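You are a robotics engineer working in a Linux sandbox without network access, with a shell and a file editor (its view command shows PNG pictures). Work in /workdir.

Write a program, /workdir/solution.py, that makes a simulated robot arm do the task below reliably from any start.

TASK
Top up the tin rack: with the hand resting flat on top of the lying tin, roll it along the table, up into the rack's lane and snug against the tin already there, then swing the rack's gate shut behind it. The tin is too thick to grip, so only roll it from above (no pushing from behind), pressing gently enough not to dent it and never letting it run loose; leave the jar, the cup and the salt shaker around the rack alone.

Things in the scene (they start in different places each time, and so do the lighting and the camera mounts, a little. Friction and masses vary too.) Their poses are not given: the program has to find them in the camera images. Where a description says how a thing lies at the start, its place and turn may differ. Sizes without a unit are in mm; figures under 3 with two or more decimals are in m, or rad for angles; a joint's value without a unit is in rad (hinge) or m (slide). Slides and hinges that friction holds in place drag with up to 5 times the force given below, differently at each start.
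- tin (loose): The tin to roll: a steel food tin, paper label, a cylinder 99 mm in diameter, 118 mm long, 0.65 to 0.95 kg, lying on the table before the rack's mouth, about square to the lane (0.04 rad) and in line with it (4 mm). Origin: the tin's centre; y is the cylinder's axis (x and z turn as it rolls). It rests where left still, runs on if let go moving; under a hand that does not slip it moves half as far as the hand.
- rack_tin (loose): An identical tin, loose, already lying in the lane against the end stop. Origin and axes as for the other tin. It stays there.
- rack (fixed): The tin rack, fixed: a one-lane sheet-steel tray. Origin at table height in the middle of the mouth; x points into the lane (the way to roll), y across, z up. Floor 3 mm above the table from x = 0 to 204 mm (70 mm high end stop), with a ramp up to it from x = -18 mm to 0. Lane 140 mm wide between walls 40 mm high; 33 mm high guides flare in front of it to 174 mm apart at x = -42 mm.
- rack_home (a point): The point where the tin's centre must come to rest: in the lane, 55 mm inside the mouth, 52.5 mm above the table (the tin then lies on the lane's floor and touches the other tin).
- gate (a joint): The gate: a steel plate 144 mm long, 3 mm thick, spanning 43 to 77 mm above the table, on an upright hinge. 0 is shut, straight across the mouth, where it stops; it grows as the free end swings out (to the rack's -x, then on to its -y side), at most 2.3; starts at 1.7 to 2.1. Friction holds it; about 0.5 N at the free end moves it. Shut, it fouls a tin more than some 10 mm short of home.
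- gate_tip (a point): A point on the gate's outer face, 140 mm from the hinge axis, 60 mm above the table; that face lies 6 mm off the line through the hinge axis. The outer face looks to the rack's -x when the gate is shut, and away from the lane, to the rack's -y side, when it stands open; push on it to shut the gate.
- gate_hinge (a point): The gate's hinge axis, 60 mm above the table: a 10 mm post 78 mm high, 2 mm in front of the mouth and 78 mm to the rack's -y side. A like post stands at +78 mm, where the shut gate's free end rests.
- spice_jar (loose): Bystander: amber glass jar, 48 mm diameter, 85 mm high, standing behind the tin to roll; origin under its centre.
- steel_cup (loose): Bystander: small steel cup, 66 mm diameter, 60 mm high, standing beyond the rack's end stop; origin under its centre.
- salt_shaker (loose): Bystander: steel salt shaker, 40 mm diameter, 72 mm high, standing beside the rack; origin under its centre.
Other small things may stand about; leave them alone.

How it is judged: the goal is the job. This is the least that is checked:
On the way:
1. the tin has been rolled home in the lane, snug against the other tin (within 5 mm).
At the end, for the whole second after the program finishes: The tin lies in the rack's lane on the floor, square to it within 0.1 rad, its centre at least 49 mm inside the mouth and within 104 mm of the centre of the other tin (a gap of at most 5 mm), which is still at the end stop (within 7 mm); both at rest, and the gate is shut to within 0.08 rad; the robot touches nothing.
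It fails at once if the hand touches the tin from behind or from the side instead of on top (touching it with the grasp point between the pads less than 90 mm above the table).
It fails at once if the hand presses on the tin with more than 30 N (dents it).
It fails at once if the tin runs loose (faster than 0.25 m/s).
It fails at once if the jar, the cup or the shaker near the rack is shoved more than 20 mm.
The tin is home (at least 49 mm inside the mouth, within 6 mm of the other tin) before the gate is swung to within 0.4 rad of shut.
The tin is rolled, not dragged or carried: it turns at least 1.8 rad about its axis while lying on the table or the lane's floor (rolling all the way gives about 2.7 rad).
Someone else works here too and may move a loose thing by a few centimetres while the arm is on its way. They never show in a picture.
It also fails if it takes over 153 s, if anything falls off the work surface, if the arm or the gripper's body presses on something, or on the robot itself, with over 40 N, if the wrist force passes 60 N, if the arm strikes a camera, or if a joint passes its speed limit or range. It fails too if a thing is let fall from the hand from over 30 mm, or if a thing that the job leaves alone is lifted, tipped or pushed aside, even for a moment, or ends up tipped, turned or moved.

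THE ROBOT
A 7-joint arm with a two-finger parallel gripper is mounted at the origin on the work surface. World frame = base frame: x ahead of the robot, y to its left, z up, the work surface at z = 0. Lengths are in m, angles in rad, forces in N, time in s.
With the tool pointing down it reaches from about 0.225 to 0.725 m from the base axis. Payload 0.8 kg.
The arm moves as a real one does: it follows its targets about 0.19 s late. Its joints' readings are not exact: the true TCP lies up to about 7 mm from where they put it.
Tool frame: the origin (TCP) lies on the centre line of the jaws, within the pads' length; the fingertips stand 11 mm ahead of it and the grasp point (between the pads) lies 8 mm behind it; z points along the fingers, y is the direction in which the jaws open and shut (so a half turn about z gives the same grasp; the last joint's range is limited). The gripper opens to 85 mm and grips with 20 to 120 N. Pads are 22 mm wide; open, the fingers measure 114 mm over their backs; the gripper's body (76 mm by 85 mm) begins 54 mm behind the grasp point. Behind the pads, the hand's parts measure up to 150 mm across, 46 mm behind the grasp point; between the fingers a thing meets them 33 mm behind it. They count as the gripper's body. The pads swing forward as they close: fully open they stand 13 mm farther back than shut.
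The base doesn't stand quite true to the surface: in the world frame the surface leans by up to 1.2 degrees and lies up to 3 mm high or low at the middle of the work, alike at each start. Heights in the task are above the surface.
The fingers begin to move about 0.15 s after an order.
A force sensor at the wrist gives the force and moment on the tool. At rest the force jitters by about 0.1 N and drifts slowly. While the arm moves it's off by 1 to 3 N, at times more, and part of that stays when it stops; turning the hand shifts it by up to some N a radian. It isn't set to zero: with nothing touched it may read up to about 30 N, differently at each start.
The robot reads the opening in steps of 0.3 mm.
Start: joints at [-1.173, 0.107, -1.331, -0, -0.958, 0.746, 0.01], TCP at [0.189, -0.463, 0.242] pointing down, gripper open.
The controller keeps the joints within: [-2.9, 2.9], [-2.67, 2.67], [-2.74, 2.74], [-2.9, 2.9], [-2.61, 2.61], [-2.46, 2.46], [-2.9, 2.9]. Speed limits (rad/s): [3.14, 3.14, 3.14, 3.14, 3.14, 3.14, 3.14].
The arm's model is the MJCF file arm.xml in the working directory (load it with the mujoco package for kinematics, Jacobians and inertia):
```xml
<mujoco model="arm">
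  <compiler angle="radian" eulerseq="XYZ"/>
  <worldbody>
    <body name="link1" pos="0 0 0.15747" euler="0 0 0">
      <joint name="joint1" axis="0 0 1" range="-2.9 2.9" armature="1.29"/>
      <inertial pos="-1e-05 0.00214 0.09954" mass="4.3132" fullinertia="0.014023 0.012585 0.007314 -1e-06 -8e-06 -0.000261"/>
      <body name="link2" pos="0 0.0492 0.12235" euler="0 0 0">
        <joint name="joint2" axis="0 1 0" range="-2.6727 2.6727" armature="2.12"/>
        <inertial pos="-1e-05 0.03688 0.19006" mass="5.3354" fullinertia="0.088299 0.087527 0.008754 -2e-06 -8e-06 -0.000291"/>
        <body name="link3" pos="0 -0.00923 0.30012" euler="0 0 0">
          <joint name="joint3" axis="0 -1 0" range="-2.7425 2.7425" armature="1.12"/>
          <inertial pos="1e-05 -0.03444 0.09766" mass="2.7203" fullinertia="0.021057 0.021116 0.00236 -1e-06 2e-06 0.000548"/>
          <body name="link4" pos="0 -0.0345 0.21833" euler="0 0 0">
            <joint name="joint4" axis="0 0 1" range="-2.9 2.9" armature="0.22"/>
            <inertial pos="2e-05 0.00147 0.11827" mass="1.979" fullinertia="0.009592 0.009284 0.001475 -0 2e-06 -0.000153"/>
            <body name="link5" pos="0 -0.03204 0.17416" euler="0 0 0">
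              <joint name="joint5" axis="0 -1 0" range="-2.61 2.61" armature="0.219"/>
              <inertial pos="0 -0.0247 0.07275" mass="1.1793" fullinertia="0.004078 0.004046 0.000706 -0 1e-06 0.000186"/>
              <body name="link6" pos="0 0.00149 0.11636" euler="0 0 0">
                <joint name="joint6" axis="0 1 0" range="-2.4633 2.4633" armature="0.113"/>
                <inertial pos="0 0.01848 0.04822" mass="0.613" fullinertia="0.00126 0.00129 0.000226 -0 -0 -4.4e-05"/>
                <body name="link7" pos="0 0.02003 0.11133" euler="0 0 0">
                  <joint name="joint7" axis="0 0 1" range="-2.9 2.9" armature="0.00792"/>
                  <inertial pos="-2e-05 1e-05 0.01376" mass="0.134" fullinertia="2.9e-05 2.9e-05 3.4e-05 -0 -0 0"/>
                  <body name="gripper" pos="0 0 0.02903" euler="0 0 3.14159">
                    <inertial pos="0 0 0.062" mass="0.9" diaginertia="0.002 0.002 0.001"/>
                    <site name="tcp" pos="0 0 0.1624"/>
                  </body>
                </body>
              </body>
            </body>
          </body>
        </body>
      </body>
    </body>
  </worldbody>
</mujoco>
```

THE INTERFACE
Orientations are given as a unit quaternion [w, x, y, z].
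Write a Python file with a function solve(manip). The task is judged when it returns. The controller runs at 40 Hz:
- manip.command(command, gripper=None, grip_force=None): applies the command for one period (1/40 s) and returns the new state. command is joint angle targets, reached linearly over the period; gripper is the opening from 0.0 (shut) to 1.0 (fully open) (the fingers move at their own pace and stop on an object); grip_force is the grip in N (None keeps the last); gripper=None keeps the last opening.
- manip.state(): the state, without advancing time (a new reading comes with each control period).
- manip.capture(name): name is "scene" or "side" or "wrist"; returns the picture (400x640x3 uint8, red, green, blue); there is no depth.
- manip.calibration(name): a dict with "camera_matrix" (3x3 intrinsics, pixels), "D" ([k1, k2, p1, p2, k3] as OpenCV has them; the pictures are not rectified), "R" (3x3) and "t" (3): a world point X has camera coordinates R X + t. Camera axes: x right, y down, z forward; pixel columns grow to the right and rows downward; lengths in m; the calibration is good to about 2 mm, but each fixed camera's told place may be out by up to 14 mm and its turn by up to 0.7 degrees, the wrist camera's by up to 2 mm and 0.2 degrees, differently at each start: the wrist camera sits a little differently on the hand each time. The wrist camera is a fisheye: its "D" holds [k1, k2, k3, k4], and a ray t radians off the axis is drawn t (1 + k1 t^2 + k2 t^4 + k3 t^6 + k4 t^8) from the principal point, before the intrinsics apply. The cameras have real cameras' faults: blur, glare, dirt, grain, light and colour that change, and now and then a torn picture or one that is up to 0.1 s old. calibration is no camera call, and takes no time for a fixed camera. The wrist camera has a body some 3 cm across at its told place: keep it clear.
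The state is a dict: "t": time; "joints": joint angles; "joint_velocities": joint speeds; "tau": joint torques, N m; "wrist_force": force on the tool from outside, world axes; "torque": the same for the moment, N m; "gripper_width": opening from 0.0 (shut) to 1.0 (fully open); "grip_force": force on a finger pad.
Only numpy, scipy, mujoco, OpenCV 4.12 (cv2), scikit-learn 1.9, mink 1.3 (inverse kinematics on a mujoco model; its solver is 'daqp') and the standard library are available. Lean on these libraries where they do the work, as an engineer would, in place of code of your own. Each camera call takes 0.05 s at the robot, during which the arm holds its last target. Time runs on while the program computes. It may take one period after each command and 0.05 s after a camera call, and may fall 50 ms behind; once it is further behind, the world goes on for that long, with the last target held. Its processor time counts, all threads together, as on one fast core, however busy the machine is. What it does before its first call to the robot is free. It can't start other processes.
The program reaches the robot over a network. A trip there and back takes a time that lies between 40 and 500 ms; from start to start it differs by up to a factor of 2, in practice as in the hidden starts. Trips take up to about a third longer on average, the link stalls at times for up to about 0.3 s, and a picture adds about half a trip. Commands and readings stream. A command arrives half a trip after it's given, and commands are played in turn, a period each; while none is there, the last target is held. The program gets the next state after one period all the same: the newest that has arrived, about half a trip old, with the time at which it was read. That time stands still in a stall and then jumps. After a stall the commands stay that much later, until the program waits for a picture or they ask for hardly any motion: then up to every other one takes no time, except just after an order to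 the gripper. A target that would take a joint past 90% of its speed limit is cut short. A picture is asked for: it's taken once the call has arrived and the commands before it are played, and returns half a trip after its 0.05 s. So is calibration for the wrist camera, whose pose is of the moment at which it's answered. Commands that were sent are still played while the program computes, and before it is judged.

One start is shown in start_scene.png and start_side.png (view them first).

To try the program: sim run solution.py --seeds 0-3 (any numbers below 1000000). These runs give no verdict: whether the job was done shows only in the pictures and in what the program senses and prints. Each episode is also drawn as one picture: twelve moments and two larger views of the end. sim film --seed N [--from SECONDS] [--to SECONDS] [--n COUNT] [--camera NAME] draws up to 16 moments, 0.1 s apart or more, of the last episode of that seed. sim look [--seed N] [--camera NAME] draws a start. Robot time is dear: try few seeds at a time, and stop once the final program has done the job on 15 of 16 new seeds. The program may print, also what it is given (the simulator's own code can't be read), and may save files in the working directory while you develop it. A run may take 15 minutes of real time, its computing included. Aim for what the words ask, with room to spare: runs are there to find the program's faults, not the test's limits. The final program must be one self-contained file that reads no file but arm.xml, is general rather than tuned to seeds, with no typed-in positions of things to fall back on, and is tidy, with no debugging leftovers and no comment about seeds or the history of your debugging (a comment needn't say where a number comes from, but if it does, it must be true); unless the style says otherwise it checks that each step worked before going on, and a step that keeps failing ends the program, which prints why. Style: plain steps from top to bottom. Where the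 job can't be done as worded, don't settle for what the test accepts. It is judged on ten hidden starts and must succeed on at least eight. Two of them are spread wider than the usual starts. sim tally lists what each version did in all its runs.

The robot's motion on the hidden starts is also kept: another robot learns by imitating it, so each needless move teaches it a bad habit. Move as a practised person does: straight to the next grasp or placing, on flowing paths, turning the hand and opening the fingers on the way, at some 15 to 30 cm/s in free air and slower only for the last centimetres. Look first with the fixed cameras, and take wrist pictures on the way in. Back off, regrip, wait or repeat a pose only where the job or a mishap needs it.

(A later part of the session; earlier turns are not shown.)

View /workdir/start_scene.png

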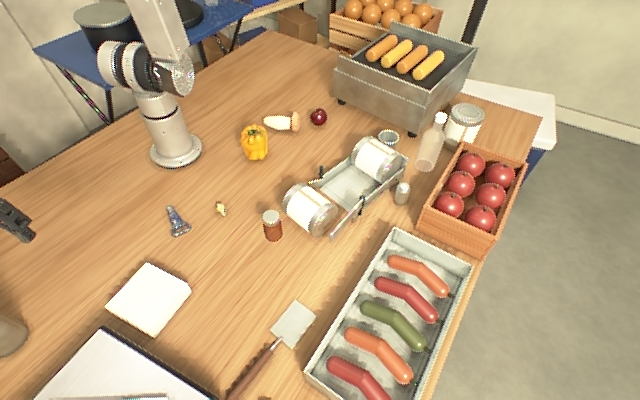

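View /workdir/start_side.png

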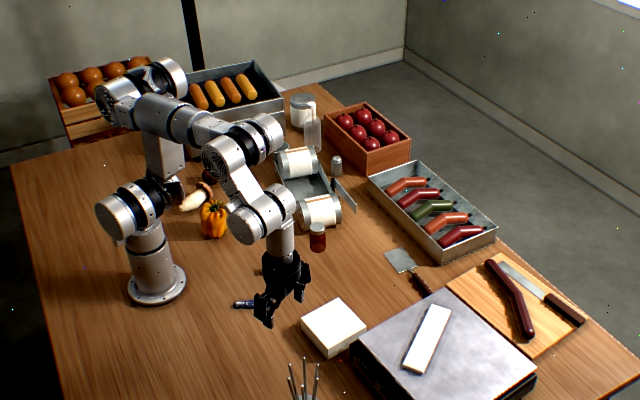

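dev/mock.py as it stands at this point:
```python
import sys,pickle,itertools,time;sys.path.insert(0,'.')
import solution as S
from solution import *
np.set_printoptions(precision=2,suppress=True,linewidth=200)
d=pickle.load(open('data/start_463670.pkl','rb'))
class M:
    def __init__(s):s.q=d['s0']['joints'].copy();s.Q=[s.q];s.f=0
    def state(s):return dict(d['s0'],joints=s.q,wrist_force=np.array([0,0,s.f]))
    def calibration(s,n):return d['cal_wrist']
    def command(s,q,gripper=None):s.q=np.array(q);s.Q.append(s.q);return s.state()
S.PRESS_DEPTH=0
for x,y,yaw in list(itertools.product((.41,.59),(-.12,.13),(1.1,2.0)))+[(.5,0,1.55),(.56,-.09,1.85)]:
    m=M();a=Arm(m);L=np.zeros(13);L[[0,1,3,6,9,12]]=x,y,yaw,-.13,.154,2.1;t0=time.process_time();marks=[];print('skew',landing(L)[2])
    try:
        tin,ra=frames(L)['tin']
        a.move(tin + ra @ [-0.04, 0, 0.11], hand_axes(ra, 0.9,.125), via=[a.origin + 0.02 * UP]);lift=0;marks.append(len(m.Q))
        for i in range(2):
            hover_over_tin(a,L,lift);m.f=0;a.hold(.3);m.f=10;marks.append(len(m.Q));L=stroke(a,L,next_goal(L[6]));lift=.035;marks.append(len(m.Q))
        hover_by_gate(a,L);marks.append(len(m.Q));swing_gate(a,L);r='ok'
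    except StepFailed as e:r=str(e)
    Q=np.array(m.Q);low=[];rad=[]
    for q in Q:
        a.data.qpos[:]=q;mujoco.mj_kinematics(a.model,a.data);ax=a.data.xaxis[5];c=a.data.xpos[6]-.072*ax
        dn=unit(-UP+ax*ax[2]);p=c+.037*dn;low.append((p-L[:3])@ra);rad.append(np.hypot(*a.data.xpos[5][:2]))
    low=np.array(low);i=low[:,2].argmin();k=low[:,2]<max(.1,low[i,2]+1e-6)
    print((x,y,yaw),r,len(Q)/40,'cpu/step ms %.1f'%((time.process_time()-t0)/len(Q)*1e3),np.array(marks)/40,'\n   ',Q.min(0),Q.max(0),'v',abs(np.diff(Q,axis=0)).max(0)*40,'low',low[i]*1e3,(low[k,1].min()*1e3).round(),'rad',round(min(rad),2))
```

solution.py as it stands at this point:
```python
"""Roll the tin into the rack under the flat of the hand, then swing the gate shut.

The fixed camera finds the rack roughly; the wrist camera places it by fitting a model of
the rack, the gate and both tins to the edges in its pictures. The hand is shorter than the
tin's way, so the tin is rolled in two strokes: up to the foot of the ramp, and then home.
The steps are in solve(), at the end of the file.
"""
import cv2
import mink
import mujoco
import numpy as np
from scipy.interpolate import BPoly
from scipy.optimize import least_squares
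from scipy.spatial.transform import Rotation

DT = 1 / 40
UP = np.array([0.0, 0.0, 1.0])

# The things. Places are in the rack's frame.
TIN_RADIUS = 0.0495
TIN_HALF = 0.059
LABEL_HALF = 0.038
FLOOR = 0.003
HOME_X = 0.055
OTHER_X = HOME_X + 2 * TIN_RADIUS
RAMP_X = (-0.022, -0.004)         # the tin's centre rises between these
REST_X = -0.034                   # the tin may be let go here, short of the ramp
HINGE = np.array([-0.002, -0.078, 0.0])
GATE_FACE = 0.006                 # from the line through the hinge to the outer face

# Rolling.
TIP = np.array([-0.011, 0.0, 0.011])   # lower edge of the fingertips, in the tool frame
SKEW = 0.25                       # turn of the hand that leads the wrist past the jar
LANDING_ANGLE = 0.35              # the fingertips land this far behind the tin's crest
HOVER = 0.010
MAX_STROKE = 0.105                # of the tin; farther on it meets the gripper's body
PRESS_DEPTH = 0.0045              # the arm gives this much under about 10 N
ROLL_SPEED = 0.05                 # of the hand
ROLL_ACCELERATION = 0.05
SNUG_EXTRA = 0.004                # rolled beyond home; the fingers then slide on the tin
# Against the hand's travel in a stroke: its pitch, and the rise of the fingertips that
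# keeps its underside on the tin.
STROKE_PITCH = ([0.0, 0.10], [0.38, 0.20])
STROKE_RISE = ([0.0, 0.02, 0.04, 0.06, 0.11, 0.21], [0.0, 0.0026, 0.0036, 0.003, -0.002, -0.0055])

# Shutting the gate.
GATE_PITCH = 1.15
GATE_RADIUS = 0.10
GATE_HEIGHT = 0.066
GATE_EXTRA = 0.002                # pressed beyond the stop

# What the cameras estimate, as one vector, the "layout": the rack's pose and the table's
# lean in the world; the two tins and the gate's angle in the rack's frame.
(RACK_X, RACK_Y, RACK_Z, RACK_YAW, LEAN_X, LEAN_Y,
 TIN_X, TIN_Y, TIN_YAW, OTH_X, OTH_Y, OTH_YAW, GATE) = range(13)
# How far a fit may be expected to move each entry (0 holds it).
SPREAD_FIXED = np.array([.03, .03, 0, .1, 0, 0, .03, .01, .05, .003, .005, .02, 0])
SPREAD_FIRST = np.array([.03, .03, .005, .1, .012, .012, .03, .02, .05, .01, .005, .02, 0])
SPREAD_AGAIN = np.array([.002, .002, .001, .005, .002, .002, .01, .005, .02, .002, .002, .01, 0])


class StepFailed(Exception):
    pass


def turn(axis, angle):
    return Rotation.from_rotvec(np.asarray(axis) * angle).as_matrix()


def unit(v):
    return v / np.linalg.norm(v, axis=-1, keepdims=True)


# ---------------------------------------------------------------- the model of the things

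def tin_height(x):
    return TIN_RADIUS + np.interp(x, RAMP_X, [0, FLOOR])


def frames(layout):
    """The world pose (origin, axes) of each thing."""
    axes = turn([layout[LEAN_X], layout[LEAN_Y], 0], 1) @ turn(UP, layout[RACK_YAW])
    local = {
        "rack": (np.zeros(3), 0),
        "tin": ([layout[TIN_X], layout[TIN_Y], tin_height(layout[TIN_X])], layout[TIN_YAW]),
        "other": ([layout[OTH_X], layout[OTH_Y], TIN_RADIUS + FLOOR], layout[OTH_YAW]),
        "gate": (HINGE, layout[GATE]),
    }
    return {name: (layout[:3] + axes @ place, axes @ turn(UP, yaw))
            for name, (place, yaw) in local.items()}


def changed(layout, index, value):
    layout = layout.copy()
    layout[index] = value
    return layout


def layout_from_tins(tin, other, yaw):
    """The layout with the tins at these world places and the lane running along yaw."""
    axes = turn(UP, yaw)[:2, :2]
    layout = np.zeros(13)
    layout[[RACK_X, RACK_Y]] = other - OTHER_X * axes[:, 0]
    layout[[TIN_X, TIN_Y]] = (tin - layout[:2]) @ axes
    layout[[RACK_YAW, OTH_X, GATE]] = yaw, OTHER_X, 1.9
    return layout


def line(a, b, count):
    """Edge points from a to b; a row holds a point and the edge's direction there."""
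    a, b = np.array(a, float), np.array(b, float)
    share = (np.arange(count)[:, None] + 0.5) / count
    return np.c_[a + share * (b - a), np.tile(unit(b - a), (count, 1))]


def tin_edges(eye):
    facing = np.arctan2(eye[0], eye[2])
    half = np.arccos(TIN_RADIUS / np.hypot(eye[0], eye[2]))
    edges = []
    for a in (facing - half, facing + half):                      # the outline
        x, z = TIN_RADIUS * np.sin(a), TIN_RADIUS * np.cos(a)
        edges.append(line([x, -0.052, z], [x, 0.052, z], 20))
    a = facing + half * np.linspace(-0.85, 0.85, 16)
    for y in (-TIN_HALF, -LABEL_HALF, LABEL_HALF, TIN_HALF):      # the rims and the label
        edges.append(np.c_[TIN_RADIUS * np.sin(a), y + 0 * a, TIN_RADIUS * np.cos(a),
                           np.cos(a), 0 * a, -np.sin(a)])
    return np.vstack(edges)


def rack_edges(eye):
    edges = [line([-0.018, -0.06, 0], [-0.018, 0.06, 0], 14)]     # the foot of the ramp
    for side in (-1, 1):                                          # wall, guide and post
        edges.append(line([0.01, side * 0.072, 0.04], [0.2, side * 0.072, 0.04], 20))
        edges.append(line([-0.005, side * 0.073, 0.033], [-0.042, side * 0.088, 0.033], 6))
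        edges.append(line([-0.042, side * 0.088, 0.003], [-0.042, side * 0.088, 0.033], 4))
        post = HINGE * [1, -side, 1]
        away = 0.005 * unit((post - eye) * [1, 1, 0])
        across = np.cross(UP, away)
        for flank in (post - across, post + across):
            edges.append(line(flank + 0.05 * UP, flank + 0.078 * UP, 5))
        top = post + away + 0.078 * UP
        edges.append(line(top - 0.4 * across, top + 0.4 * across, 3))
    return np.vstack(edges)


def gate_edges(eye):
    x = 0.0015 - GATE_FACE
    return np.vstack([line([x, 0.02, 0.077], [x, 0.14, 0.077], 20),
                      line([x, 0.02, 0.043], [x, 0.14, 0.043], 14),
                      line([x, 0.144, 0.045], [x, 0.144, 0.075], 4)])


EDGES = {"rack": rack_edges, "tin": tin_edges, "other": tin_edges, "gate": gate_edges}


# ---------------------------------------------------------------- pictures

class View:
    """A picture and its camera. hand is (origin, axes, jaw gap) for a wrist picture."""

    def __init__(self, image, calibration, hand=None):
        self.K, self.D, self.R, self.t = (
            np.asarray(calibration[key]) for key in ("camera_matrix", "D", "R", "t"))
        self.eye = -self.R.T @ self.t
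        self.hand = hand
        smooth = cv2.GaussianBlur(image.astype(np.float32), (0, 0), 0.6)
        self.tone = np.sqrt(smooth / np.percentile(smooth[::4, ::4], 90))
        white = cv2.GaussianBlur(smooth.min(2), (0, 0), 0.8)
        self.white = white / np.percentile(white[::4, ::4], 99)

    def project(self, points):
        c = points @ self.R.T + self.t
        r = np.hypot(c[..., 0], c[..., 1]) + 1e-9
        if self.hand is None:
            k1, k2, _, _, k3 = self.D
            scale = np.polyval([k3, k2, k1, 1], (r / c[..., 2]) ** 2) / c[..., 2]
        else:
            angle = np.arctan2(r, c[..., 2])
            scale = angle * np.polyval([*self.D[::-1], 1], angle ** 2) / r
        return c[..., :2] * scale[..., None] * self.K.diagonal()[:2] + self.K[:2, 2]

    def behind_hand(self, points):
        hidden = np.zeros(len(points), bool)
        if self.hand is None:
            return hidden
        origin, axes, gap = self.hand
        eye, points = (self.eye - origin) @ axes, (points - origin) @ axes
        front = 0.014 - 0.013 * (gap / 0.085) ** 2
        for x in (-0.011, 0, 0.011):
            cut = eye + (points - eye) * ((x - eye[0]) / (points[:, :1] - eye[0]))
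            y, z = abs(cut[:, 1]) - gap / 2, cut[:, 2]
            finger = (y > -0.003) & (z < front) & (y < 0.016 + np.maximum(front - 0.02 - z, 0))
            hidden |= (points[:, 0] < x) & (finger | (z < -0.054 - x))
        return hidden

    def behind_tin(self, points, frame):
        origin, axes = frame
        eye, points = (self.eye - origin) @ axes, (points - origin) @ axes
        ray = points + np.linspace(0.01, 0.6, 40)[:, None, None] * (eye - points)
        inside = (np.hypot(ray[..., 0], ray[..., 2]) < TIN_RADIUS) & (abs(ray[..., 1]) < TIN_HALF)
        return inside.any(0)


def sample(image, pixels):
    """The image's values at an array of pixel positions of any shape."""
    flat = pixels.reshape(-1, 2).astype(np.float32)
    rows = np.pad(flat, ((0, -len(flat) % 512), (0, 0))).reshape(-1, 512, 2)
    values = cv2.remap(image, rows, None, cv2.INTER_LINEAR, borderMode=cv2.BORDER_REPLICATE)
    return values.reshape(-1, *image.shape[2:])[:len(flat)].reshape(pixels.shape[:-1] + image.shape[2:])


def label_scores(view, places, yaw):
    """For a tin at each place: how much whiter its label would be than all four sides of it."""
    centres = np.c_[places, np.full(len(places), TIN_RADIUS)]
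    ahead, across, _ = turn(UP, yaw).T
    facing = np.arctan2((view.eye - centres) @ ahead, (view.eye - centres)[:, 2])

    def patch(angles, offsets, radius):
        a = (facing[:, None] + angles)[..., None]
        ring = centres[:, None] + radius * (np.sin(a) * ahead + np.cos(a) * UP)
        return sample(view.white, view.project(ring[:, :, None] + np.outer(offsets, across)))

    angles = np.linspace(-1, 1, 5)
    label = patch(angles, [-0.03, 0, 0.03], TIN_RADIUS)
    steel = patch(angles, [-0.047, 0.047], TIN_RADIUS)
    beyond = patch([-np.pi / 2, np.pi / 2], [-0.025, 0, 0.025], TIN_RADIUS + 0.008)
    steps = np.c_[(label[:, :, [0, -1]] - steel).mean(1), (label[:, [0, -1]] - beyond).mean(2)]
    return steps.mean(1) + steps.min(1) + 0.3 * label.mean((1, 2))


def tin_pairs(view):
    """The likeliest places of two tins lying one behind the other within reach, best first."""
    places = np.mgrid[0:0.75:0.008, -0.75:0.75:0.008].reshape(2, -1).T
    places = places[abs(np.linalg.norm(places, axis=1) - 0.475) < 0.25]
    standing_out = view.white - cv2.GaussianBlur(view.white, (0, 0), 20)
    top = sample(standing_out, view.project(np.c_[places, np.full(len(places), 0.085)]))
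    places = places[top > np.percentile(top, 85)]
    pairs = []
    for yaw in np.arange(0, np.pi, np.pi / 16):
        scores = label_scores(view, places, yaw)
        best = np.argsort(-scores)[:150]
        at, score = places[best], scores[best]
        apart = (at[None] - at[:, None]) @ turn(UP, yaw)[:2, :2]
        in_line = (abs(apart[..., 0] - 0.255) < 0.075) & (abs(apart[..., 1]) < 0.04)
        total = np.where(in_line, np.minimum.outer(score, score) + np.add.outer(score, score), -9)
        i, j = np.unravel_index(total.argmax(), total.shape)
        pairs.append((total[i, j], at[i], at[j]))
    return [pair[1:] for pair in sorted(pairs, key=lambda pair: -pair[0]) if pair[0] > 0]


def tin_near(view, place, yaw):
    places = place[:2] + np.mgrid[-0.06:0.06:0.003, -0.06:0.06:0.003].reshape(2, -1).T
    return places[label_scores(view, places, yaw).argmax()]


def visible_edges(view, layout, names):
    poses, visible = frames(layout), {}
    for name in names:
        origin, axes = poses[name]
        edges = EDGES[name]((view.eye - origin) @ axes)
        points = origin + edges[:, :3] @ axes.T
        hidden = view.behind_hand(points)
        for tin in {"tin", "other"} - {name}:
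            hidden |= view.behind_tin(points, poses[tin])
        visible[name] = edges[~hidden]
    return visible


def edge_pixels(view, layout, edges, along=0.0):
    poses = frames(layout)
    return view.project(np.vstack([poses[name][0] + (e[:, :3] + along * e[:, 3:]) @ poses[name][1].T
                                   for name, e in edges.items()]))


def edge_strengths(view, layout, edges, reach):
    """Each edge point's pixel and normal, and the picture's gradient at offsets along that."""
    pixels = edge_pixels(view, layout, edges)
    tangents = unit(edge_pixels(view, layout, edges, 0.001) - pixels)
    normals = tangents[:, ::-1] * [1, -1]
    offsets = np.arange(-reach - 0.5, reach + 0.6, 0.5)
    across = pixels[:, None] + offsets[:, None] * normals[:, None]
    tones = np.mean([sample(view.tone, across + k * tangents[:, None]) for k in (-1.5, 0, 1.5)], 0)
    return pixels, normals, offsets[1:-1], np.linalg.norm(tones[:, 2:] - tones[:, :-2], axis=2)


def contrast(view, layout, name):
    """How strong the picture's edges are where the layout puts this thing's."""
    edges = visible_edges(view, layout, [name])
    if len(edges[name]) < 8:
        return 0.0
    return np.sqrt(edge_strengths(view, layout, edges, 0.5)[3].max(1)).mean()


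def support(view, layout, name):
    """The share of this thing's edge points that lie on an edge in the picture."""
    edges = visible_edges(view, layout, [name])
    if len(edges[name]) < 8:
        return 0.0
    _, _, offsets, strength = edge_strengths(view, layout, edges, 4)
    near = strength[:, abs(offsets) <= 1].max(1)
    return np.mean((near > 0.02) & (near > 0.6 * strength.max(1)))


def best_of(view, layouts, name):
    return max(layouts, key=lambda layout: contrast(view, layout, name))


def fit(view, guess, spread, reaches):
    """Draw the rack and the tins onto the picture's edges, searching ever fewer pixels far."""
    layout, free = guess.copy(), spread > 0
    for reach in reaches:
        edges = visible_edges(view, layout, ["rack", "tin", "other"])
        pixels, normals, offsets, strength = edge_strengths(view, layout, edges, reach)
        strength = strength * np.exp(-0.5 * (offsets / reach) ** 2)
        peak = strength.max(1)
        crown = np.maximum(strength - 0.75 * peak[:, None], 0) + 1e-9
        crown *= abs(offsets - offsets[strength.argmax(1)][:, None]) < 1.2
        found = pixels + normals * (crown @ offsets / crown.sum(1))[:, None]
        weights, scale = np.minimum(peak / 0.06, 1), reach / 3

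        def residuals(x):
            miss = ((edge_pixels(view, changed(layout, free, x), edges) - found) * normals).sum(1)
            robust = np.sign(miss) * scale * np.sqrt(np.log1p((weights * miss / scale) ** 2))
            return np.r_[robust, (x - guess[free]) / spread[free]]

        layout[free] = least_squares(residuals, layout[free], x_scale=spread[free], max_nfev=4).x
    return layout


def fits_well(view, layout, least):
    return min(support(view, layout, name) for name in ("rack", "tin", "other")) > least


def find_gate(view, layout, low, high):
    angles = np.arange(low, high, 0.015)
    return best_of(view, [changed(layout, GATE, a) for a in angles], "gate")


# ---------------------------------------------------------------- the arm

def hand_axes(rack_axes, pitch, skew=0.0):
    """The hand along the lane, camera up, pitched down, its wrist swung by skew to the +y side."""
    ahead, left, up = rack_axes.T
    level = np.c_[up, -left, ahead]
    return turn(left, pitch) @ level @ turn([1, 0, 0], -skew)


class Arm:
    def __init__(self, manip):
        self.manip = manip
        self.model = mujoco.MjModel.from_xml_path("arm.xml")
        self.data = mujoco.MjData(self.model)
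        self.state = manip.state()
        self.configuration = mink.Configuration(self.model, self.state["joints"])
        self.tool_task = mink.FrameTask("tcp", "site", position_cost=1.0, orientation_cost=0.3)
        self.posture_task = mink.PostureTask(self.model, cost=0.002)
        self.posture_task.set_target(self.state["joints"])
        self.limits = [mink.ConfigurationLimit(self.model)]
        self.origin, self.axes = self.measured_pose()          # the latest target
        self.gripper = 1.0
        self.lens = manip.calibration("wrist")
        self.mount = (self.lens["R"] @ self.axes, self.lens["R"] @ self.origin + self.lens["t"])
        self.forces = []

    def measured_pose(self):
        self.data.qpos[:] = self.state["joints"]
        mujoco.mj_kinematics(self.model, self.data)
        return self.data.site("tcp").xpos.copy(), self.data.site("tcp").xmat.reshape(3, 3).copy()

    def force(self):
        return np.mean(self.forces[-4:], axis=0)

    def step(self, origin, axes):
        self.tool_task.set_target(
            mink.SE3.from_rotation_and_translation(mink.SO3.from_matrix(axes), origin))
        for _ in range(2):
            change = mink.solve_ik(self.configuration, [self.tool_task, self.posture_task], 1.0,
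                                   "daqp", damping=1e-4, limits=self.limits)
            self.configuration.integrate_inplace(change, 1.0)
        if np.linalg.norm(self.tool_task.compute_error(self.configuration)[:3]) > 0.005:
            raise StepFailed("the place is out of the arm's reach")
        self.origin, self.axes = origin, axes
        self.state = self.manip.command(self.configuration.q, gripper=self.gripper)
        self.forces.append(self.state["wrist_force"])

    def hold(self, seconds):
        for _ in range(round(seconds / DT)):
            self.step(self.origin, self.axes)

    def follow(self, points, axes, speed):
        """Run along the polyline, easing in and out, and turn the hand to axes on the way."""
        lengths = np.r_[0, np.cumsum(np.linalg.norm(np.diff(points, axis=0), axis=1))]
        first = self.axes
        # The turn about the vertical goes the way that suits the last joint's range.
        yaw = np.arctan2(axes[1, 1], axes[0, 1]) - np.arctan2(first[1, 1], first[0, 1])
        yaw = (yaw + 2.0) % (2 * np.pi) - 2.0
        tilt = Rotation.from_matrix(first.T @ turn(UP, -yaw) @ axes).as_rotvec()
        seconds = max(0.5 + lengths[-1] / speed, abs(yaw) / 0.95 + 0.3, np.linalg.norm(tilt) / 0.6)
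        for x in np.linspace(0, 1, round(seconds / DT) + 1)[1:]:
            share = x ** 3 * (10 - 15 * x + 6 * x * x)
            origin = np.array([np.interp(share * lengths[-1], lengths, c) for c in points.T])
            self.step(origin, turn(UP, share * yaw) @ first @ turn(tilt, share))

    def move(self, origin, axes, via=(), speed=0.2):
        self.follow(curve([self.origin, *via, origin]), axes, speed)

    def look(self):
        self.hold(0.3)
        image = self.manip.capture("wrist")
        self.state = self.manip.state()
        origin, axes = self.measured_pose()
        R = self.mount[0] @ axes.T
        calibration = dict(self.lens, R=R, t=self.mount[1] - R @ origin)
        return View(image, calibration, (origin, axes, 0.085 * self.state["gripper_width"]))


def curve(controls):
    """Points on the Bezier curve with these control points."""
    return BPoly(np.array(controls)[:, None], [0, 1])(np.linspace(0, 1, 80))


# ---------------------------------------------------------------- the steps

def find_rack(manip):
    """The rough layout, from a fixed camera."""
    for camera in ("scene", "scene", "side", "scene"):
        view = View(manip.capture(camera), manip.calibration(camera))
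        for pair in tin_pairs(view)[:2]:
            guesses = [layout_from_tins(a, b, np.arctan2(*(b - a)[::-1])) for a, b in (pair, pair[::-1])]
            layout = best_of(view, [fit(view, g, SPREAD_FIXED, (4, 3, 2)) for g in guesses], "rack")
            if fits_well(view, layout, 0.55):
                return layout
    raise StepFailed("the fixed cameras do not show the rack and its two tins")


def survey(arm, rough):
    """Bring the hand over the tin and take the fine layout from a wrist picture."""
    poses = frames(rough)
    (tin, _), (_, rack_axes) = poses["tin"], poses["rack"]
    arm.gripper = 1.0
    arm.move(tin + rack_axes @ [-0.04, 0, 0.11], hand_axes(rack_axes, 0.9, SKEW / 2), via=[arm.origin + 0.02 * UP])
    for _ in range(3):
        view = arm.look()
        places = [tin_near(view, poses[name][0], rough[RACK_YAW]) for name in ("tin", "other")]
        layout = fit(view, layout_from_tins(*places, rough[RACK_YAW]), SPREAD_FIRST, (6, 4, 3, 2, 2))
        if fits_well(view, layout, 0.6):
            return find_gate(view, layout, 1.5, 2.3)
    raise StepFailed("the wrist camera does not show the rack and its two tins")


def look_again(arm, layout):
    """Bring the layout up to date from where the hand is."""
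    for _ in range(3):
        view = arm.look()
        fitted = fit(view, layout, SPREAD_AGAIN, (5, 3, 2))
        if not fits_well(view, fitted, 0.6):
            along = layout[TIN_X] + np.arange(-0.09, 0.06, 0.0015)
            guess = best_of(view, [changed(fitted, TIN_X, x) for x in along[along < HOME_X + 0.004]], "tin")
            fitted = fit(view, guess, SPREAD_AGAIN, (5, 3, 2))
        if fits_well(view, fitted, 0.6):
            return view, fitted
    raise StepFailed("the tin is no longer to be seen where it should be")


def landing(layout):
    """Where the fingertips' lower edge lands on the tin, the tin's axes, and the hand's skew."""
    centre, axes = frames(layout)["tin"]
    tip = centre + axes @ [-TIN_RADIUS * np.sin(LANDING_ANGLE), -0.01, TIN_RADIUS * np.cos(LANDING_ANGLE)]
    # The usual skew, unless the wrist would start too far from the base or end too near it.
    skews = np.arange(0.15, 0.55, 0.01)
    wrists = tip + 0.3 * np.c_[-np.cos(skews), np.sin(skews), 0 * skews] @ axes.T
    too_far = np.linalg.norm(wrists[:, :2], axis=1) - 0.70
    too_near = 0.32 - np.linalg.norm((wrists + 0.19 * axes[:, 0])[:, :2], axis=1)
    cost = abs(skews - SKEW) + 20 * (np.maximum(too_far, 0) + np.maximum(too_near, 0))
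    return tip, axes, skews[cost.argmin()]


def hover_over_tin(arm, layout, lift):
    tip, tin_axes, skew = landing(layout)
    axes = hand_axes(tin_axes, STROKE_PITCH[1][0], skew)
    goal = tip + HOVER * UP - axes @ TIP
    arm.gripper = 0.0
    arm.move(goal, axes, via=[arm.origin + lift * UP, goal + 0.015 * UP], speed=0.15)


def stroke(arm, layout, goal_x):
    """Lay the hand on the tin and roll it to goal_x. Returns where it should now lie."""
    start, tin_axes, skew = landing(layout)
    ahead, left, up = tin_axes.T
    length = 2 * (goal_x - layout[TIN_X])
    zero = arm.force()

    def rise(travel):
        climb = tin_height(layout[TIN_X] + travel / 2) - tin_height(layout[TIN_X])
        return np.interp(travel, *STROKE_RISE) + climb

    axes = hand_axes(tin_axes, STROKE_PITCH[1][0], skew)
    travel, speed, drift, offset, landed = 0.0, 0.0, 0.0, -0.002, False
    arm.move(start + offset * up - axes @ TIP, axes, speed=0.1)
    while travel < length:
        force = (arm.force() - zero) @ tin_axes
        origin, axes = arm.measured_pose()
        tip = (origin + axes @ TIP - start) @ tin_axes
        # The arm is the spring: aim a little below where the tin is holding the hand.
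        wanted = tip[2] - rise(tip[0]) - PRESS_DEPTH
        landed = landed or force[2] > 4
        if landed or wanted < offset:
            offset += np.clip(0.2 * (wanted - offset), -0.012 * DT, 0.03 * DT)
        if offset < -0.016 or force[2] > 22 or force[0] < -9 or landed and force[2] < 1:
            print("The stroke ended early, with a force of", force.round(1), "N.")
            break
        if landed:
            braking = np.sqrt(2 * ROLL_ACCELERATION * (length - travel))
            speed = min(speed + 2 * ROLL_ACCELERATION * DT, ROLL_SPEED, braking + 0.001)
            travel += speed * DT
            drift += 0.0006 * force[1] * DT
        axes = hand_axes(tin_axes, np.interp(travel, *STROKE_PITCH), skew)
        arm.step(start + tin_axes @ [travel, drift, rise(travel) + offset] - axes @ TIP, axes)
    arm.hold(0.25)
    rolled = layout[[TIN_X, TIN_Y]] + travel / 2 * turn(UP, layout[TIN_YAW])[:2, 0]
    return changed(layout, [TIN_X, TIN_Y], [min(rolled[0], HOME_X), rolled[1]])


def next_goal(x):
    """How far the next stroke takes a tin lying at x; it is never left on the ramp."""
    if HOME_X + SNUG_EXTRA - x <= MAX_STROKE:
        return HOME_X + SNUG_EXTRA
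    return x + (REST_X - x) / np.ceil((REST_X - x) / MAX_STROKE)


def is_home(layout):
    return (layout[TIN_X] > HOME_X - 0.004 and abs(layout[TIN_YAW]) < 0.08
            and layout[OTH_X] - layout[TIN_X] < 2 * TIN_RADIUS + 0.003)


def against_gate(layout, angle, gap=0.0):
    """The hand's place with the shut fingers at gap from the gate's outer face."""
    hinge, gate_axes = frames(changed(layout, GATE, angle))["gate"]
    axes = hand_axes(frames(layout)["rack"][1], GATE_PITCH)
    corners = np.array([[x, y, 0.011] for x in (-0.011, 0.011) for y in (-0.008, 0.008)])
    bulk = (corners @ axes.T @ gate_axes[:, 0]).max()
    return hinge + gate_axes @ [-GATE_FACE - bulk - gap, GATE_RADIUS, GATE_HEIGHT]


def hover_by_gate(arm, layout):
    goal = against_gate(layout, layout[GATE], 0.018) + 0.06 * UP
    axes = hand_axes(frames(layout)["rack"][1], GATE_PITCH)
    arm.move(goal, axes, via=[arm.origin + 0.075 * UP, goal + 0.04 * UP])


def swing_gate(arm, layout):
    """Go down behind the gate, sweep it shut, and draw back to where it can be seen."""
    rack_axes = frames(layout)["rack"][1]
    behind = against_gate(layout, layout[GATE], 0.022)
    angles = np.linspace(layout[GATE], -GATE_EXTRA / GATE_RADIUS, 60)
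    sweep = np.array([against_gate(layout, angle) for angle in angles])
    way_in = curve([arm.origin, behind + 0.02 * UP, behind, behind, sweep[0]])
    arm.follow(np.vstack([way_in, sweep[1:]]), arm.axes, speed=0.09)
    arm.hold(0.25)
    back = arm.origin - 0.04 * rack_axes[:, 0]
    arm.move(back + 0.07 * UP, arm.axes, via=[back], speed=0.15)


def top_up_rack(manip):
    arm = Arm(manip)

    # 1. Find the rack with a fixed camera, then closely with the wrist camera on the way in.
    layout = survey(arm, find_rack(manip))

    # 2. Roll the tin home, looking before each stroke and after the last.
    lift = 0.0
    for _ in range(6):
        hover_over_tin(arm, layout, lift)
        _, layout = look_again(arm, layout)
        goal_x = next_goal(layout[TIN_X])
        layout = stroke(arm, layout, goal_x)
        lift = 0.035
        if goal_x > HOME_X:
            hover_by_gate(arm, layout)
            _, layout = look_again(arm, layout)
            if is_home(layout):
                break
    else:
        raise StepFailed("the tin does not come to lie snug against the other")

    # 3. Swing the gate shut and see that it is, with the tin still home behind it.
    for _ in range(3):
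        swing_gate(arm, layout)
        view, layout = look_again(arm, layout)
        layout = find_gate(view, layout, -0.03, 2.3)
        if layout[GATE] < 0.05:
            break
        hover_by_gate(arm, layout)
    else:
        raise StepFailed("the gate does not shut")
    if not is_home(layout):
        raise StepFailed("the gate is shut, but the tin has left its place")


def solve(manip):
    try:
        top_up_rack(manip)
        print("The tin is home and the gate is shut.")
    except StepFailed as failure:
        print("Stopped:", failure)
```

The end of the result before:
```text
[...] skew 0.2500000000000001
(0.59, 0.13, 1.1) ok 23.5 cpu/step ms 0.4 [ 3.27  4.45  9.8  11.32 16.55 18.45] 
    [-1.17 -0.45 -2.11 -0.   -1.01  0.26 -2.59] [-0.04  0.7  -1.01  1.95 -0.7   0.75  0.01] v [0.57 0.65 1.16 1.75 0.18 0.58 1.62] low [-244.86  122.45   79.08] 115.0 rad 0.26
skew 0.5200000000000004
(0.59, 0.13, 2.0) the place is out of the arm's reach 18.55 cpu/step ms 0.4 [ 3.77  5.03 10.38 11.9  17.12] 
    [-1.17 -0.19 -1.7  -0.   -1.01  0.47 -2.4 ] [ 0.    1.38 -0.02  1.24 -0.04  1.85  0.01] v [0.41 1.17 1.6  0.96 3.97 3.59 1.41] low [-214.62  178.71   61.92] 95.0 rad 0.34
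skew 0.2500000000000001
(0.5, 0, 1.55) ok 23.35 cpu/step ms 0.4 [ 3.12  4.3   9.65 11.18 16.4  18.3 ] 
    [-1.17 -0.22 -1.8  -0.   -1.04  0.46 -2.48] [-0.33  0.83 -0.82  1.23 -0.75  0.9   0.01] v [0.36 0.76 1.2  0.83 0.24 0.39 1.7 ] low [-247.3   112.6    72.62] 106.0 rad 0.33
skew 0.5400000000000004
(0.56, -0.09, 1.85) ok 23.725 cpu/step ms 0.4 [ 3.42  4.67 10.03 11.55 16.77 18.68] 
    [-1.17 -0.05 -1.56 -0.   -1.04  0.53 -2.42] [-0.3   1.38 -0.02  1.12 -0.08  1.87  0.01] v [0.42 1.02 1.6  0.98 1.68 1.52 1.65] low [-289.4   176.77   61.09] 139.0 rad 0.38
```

```bash
cd /workdir; python - <<'E'
s=open('solution.py').read()
a=s.index("    # The usual skew, unless");b=s.index("def hover_over_tin")
s=s[:a]+'''    skew = least_turn(tip, lambda skew: hand_axes(axes, STROKE_PITCH[1][0], skew), SKEW, 0.55)
    return tip, axes, skew


'''+s[b:]
s=s.replace('''class Arm:''','''def least_turn(place, axes_at, low, high):
    """The least turn of the hand, between low and high, that leaves the elbow bent at place."""
    for angle in np.arange(low, high, 0.02):
        if np.linalg.norm(place - WRIST_TO_TCP * axes_at(angle)[:, 2] - SHOULDER) < EASY_REACH:
            return angle
    return high


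def steep_hand_axes(place, rack_axes, pitch):
    """The hand along the lane, or turned outward as far as it takes to reach place."""
    def axes_at(angle):
        return hand_axes(rack_axes @ turn(UP, -angle), pitch)
    return axes_at(least_turn(place, axes_at, 0.0, 1.0))


class Arm:''')
s=s.replace('''# Rolling.''','''# The arm.
SHOULDER = np.array([0.0, 0.0, 0.28])
WRIST_TO_TCP = 0.303
EASY_REACH = 0.74                 # from shoulder to wrist

# Rolling.''')
s=s.replace('''    arm.move(tin + rack_axes @ [-0.04, 0, 0.11], hand_axes(rack_axes, 0.9, SKEW / 2), via=[arm.origin + 0.02 * UP])''','''    goal = tin + rack_axes @ [-0.04, 0, 0.11]
    arm.move(goal, steep_hand_axes(goal, rack_axes, 0.9), via=[arm.origin + 0.02 * UP])''')
s=s.replace("cost=0.002)","cost=0.002 * np.array([1, 1, 1.6, 1, 1, 1, 1]))")
a=s.index("def against_gate");b=s.index("def swing_gate")
s=s[:a]+'''def against_gate(layout, angle, axes, gap=0.0):
    """The hand's place with the shut fingers at gap from the gate's outer face."""
    hinge, gate_axes = frames(changed(layout, GATE, angle))["gate"]
    corners = np.array([[x, y, 0.011] for x in (-0.011, 0.011) for y in (-0.008, 0.008)])
    bulk = (corners @ axes.T @ gate_axes[:, 0]).max()
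    return hinge + gate_axes @ [-GATE_FACE - bulk - gap, GATE_RADIUS, GATE_HEIGHT]


def hover_by_gate(arm, layout):
    goal = against_gate(layout, layout[GATE], arm.axes, 0.018) + 0.06 * UP
    axes = steep_hand_axes(goal, frames(layout)["rack"][1], GATE_PITCH)
    arm.move(goal, axes, via=[arm.origin + 0.075 * UP, goal + 0.04 * UP])


'''+s[b:]
s=s.replace("against_gate(layout, layout[GATE], 0.022)","against_gate(layout, layout[GATE], arm.axes, 0.022)").replace("against_gate(layout, angle) for","against_gate(layout, angle, arm.axes) for")
open('solution.py','w').write(s)
s=open('dev/mock.py').read()
s=s.replace("hand_axes(ra, 0.9,.125)","steep_hand_axes(tin + ra @ [-0.04, 0, 0.11],ra, 0.9)")
open('dev/mock.py','w').write(s)
E
python dev/mock.py
```

```text
skew 0.25
(0.41, -0.12, 1.1) ok 22.975 cpu/step ms 0.5 [ 2.73  3.92  9.28 10.8  16.02 17.93] 
    [-1.41 -0.2  -2.11  0.   -1.13  0.31 -2.59] [-0.72  0.6  -1.26  1.26 -0.81  0.75  0.01] v [0.53 0.61 1.08 0.86 0.28 0.48 1.92] low [-244.    122.62   78.69] 117.0 rad 0.32
skew 0.31000000000000005
(0.41, -0.12, 2.0) ok 23.95 cpu/step ms 0.5 [ 3.67  4.9  10.25 11.78 17.   18.9 ] 
    [-1.17 -0.05 -1.54  0.   -1.19  0.52 -2.61] [-0.37  1.2  -0.61  0.81 -0.62  1.67  0.01] v [0.39 0.78 0.8  0.95 0.6  0.81 1.64] low [-320.17  130.92   74.44] 119.0 rad 0.38
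skew 0.25
(0.41, 0.13, 1.1) ok 23.125 cpu/step ms 0.5 [ 2.88  4.08  9.43 10.95 16.18 18.07] 
    [-1.27 -0.6  -2.6   0.   -1.33  0.04 -2.75] [-0.08  0.21 -1.34  1.89 -0.86  0.75  0.01] v [0.9  0.88 1.15 1.59 0.36 0.56 1.66] low [-240.5   132.5    87.09] 126.0 rad 0.18
skew 0.25
(0.41, 0.13, 2.0) ok 23.925 cpu/step ms 0.5 [ 3.67  4.88 10.22 11.75 16.98 18.88] 
    [-1.17 -0.27 -1.85  0.   -1.16  0.4  -2.56] [-0.01  0.82 -1.08  1.06 -0.75  1.01  0.01] v [0.49 0.73 1.02 0.77 0.44 0.48 1.49] low [-246.05  118.61   76.01] 113.0 rad 0.31
skew 0.25
(0.59, -0.12, 1.1) ok 22.975 cpu/step ms 0.6 [ 2.73  3.92  9.28 10.8  16.02 17.93] 
    [-1.17 -0.08 -1.66  0.   -0.98  0.42 -2.4 ] [-0.5   0.97 -0.7   1.48 -0.43  1.1   0.01] v [0.45 0.78 1.18 1.06 0.58 0.87 1.7 ] low [-248.57  106.87   69.94] 98.0 rad 0.37
skew 0.55
(0.59, -0.12, 2.0) the place is out of the arm's reach 3.925 cpu/step ms 0.6 [3.1] 
    [-1.17  0.   -1.5   0.   -0.96  0.47 -2.08] [-0.7   1.6  -0.04  1.13 -0.04  2.01  0.01] v [0.34 1.78 2.15 0.85 2.77 3.   1.4 ] low [-383.68  166.43  125.91] 166.0 rad 0.39
skew 0.25
(0.59, 0.13, 1.1) ok 23.525 cpu/step ms 0.5 [ 3.27  4.47  9.82 11.35 16.57 18.48] 
    [-1.17 -0.36 -2.09  0.   -1.13  0.21 -2.6 ] [-0.04  0.68 -1.08  1.94 -0.62  0.75  0.01] v [0.58 0.57 1.12 1.74 0.25 0.7  1.63] low [-243.86  123.06   79.42] 116.0 rad 0.29
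skew 0.3500000000000001
(0.59, 0.13, 2.0) ok 24.0 cpu/step ms 0.5 [ 3.77  5.   10.35 11.88 17.1  19.  ] 
    [-1.17 -0.15 -1.65  0.   -1.04  0.41 -2.31] [-0.01  1.18 -0.66  1.18 -0.42  1.33  0.01] v [0.38 0.89 0.91 0.91 0.59 0.81 1.28] low [-238.3   127.19   64.54] 93.0 rad 0.35
skew 0.25
(0.5, 0, 1.55) ok 23.45 cpu/step ms 0.5 [ 3.2   4.4   9.75 11.28 16.5  18.4 ] 
    [-1.17 -0.16 -1.77  0.   -1.09  0.42 -2.48] [-0.32  0.82 -0.91  1.22 -0.62  0.98  0.01] v [0.45 0.75 1.11 0.84 0.5  0.58 1.61] low [-247.32  112.55   72.58] 107.0 rad 0.35
skew 0.5300000000000002
(0.56, -0.09, 1.85) ok 23.4 cpu/step ms 0.5 [ 3.08  4.38  9.72 11.25 16.48 18.38] 
    [-1.17 -0.03 -1.54  0.   -1.01  0.48 -2.41] [-0.35  1.19 -0.67  1.12 -0.45  1.4   0.01] v [0.32 0.93 0.99 0.87 0.61 0.89 1.59] low [-268.6   177.05   61.7 ] 97.0 rad 0.38
```

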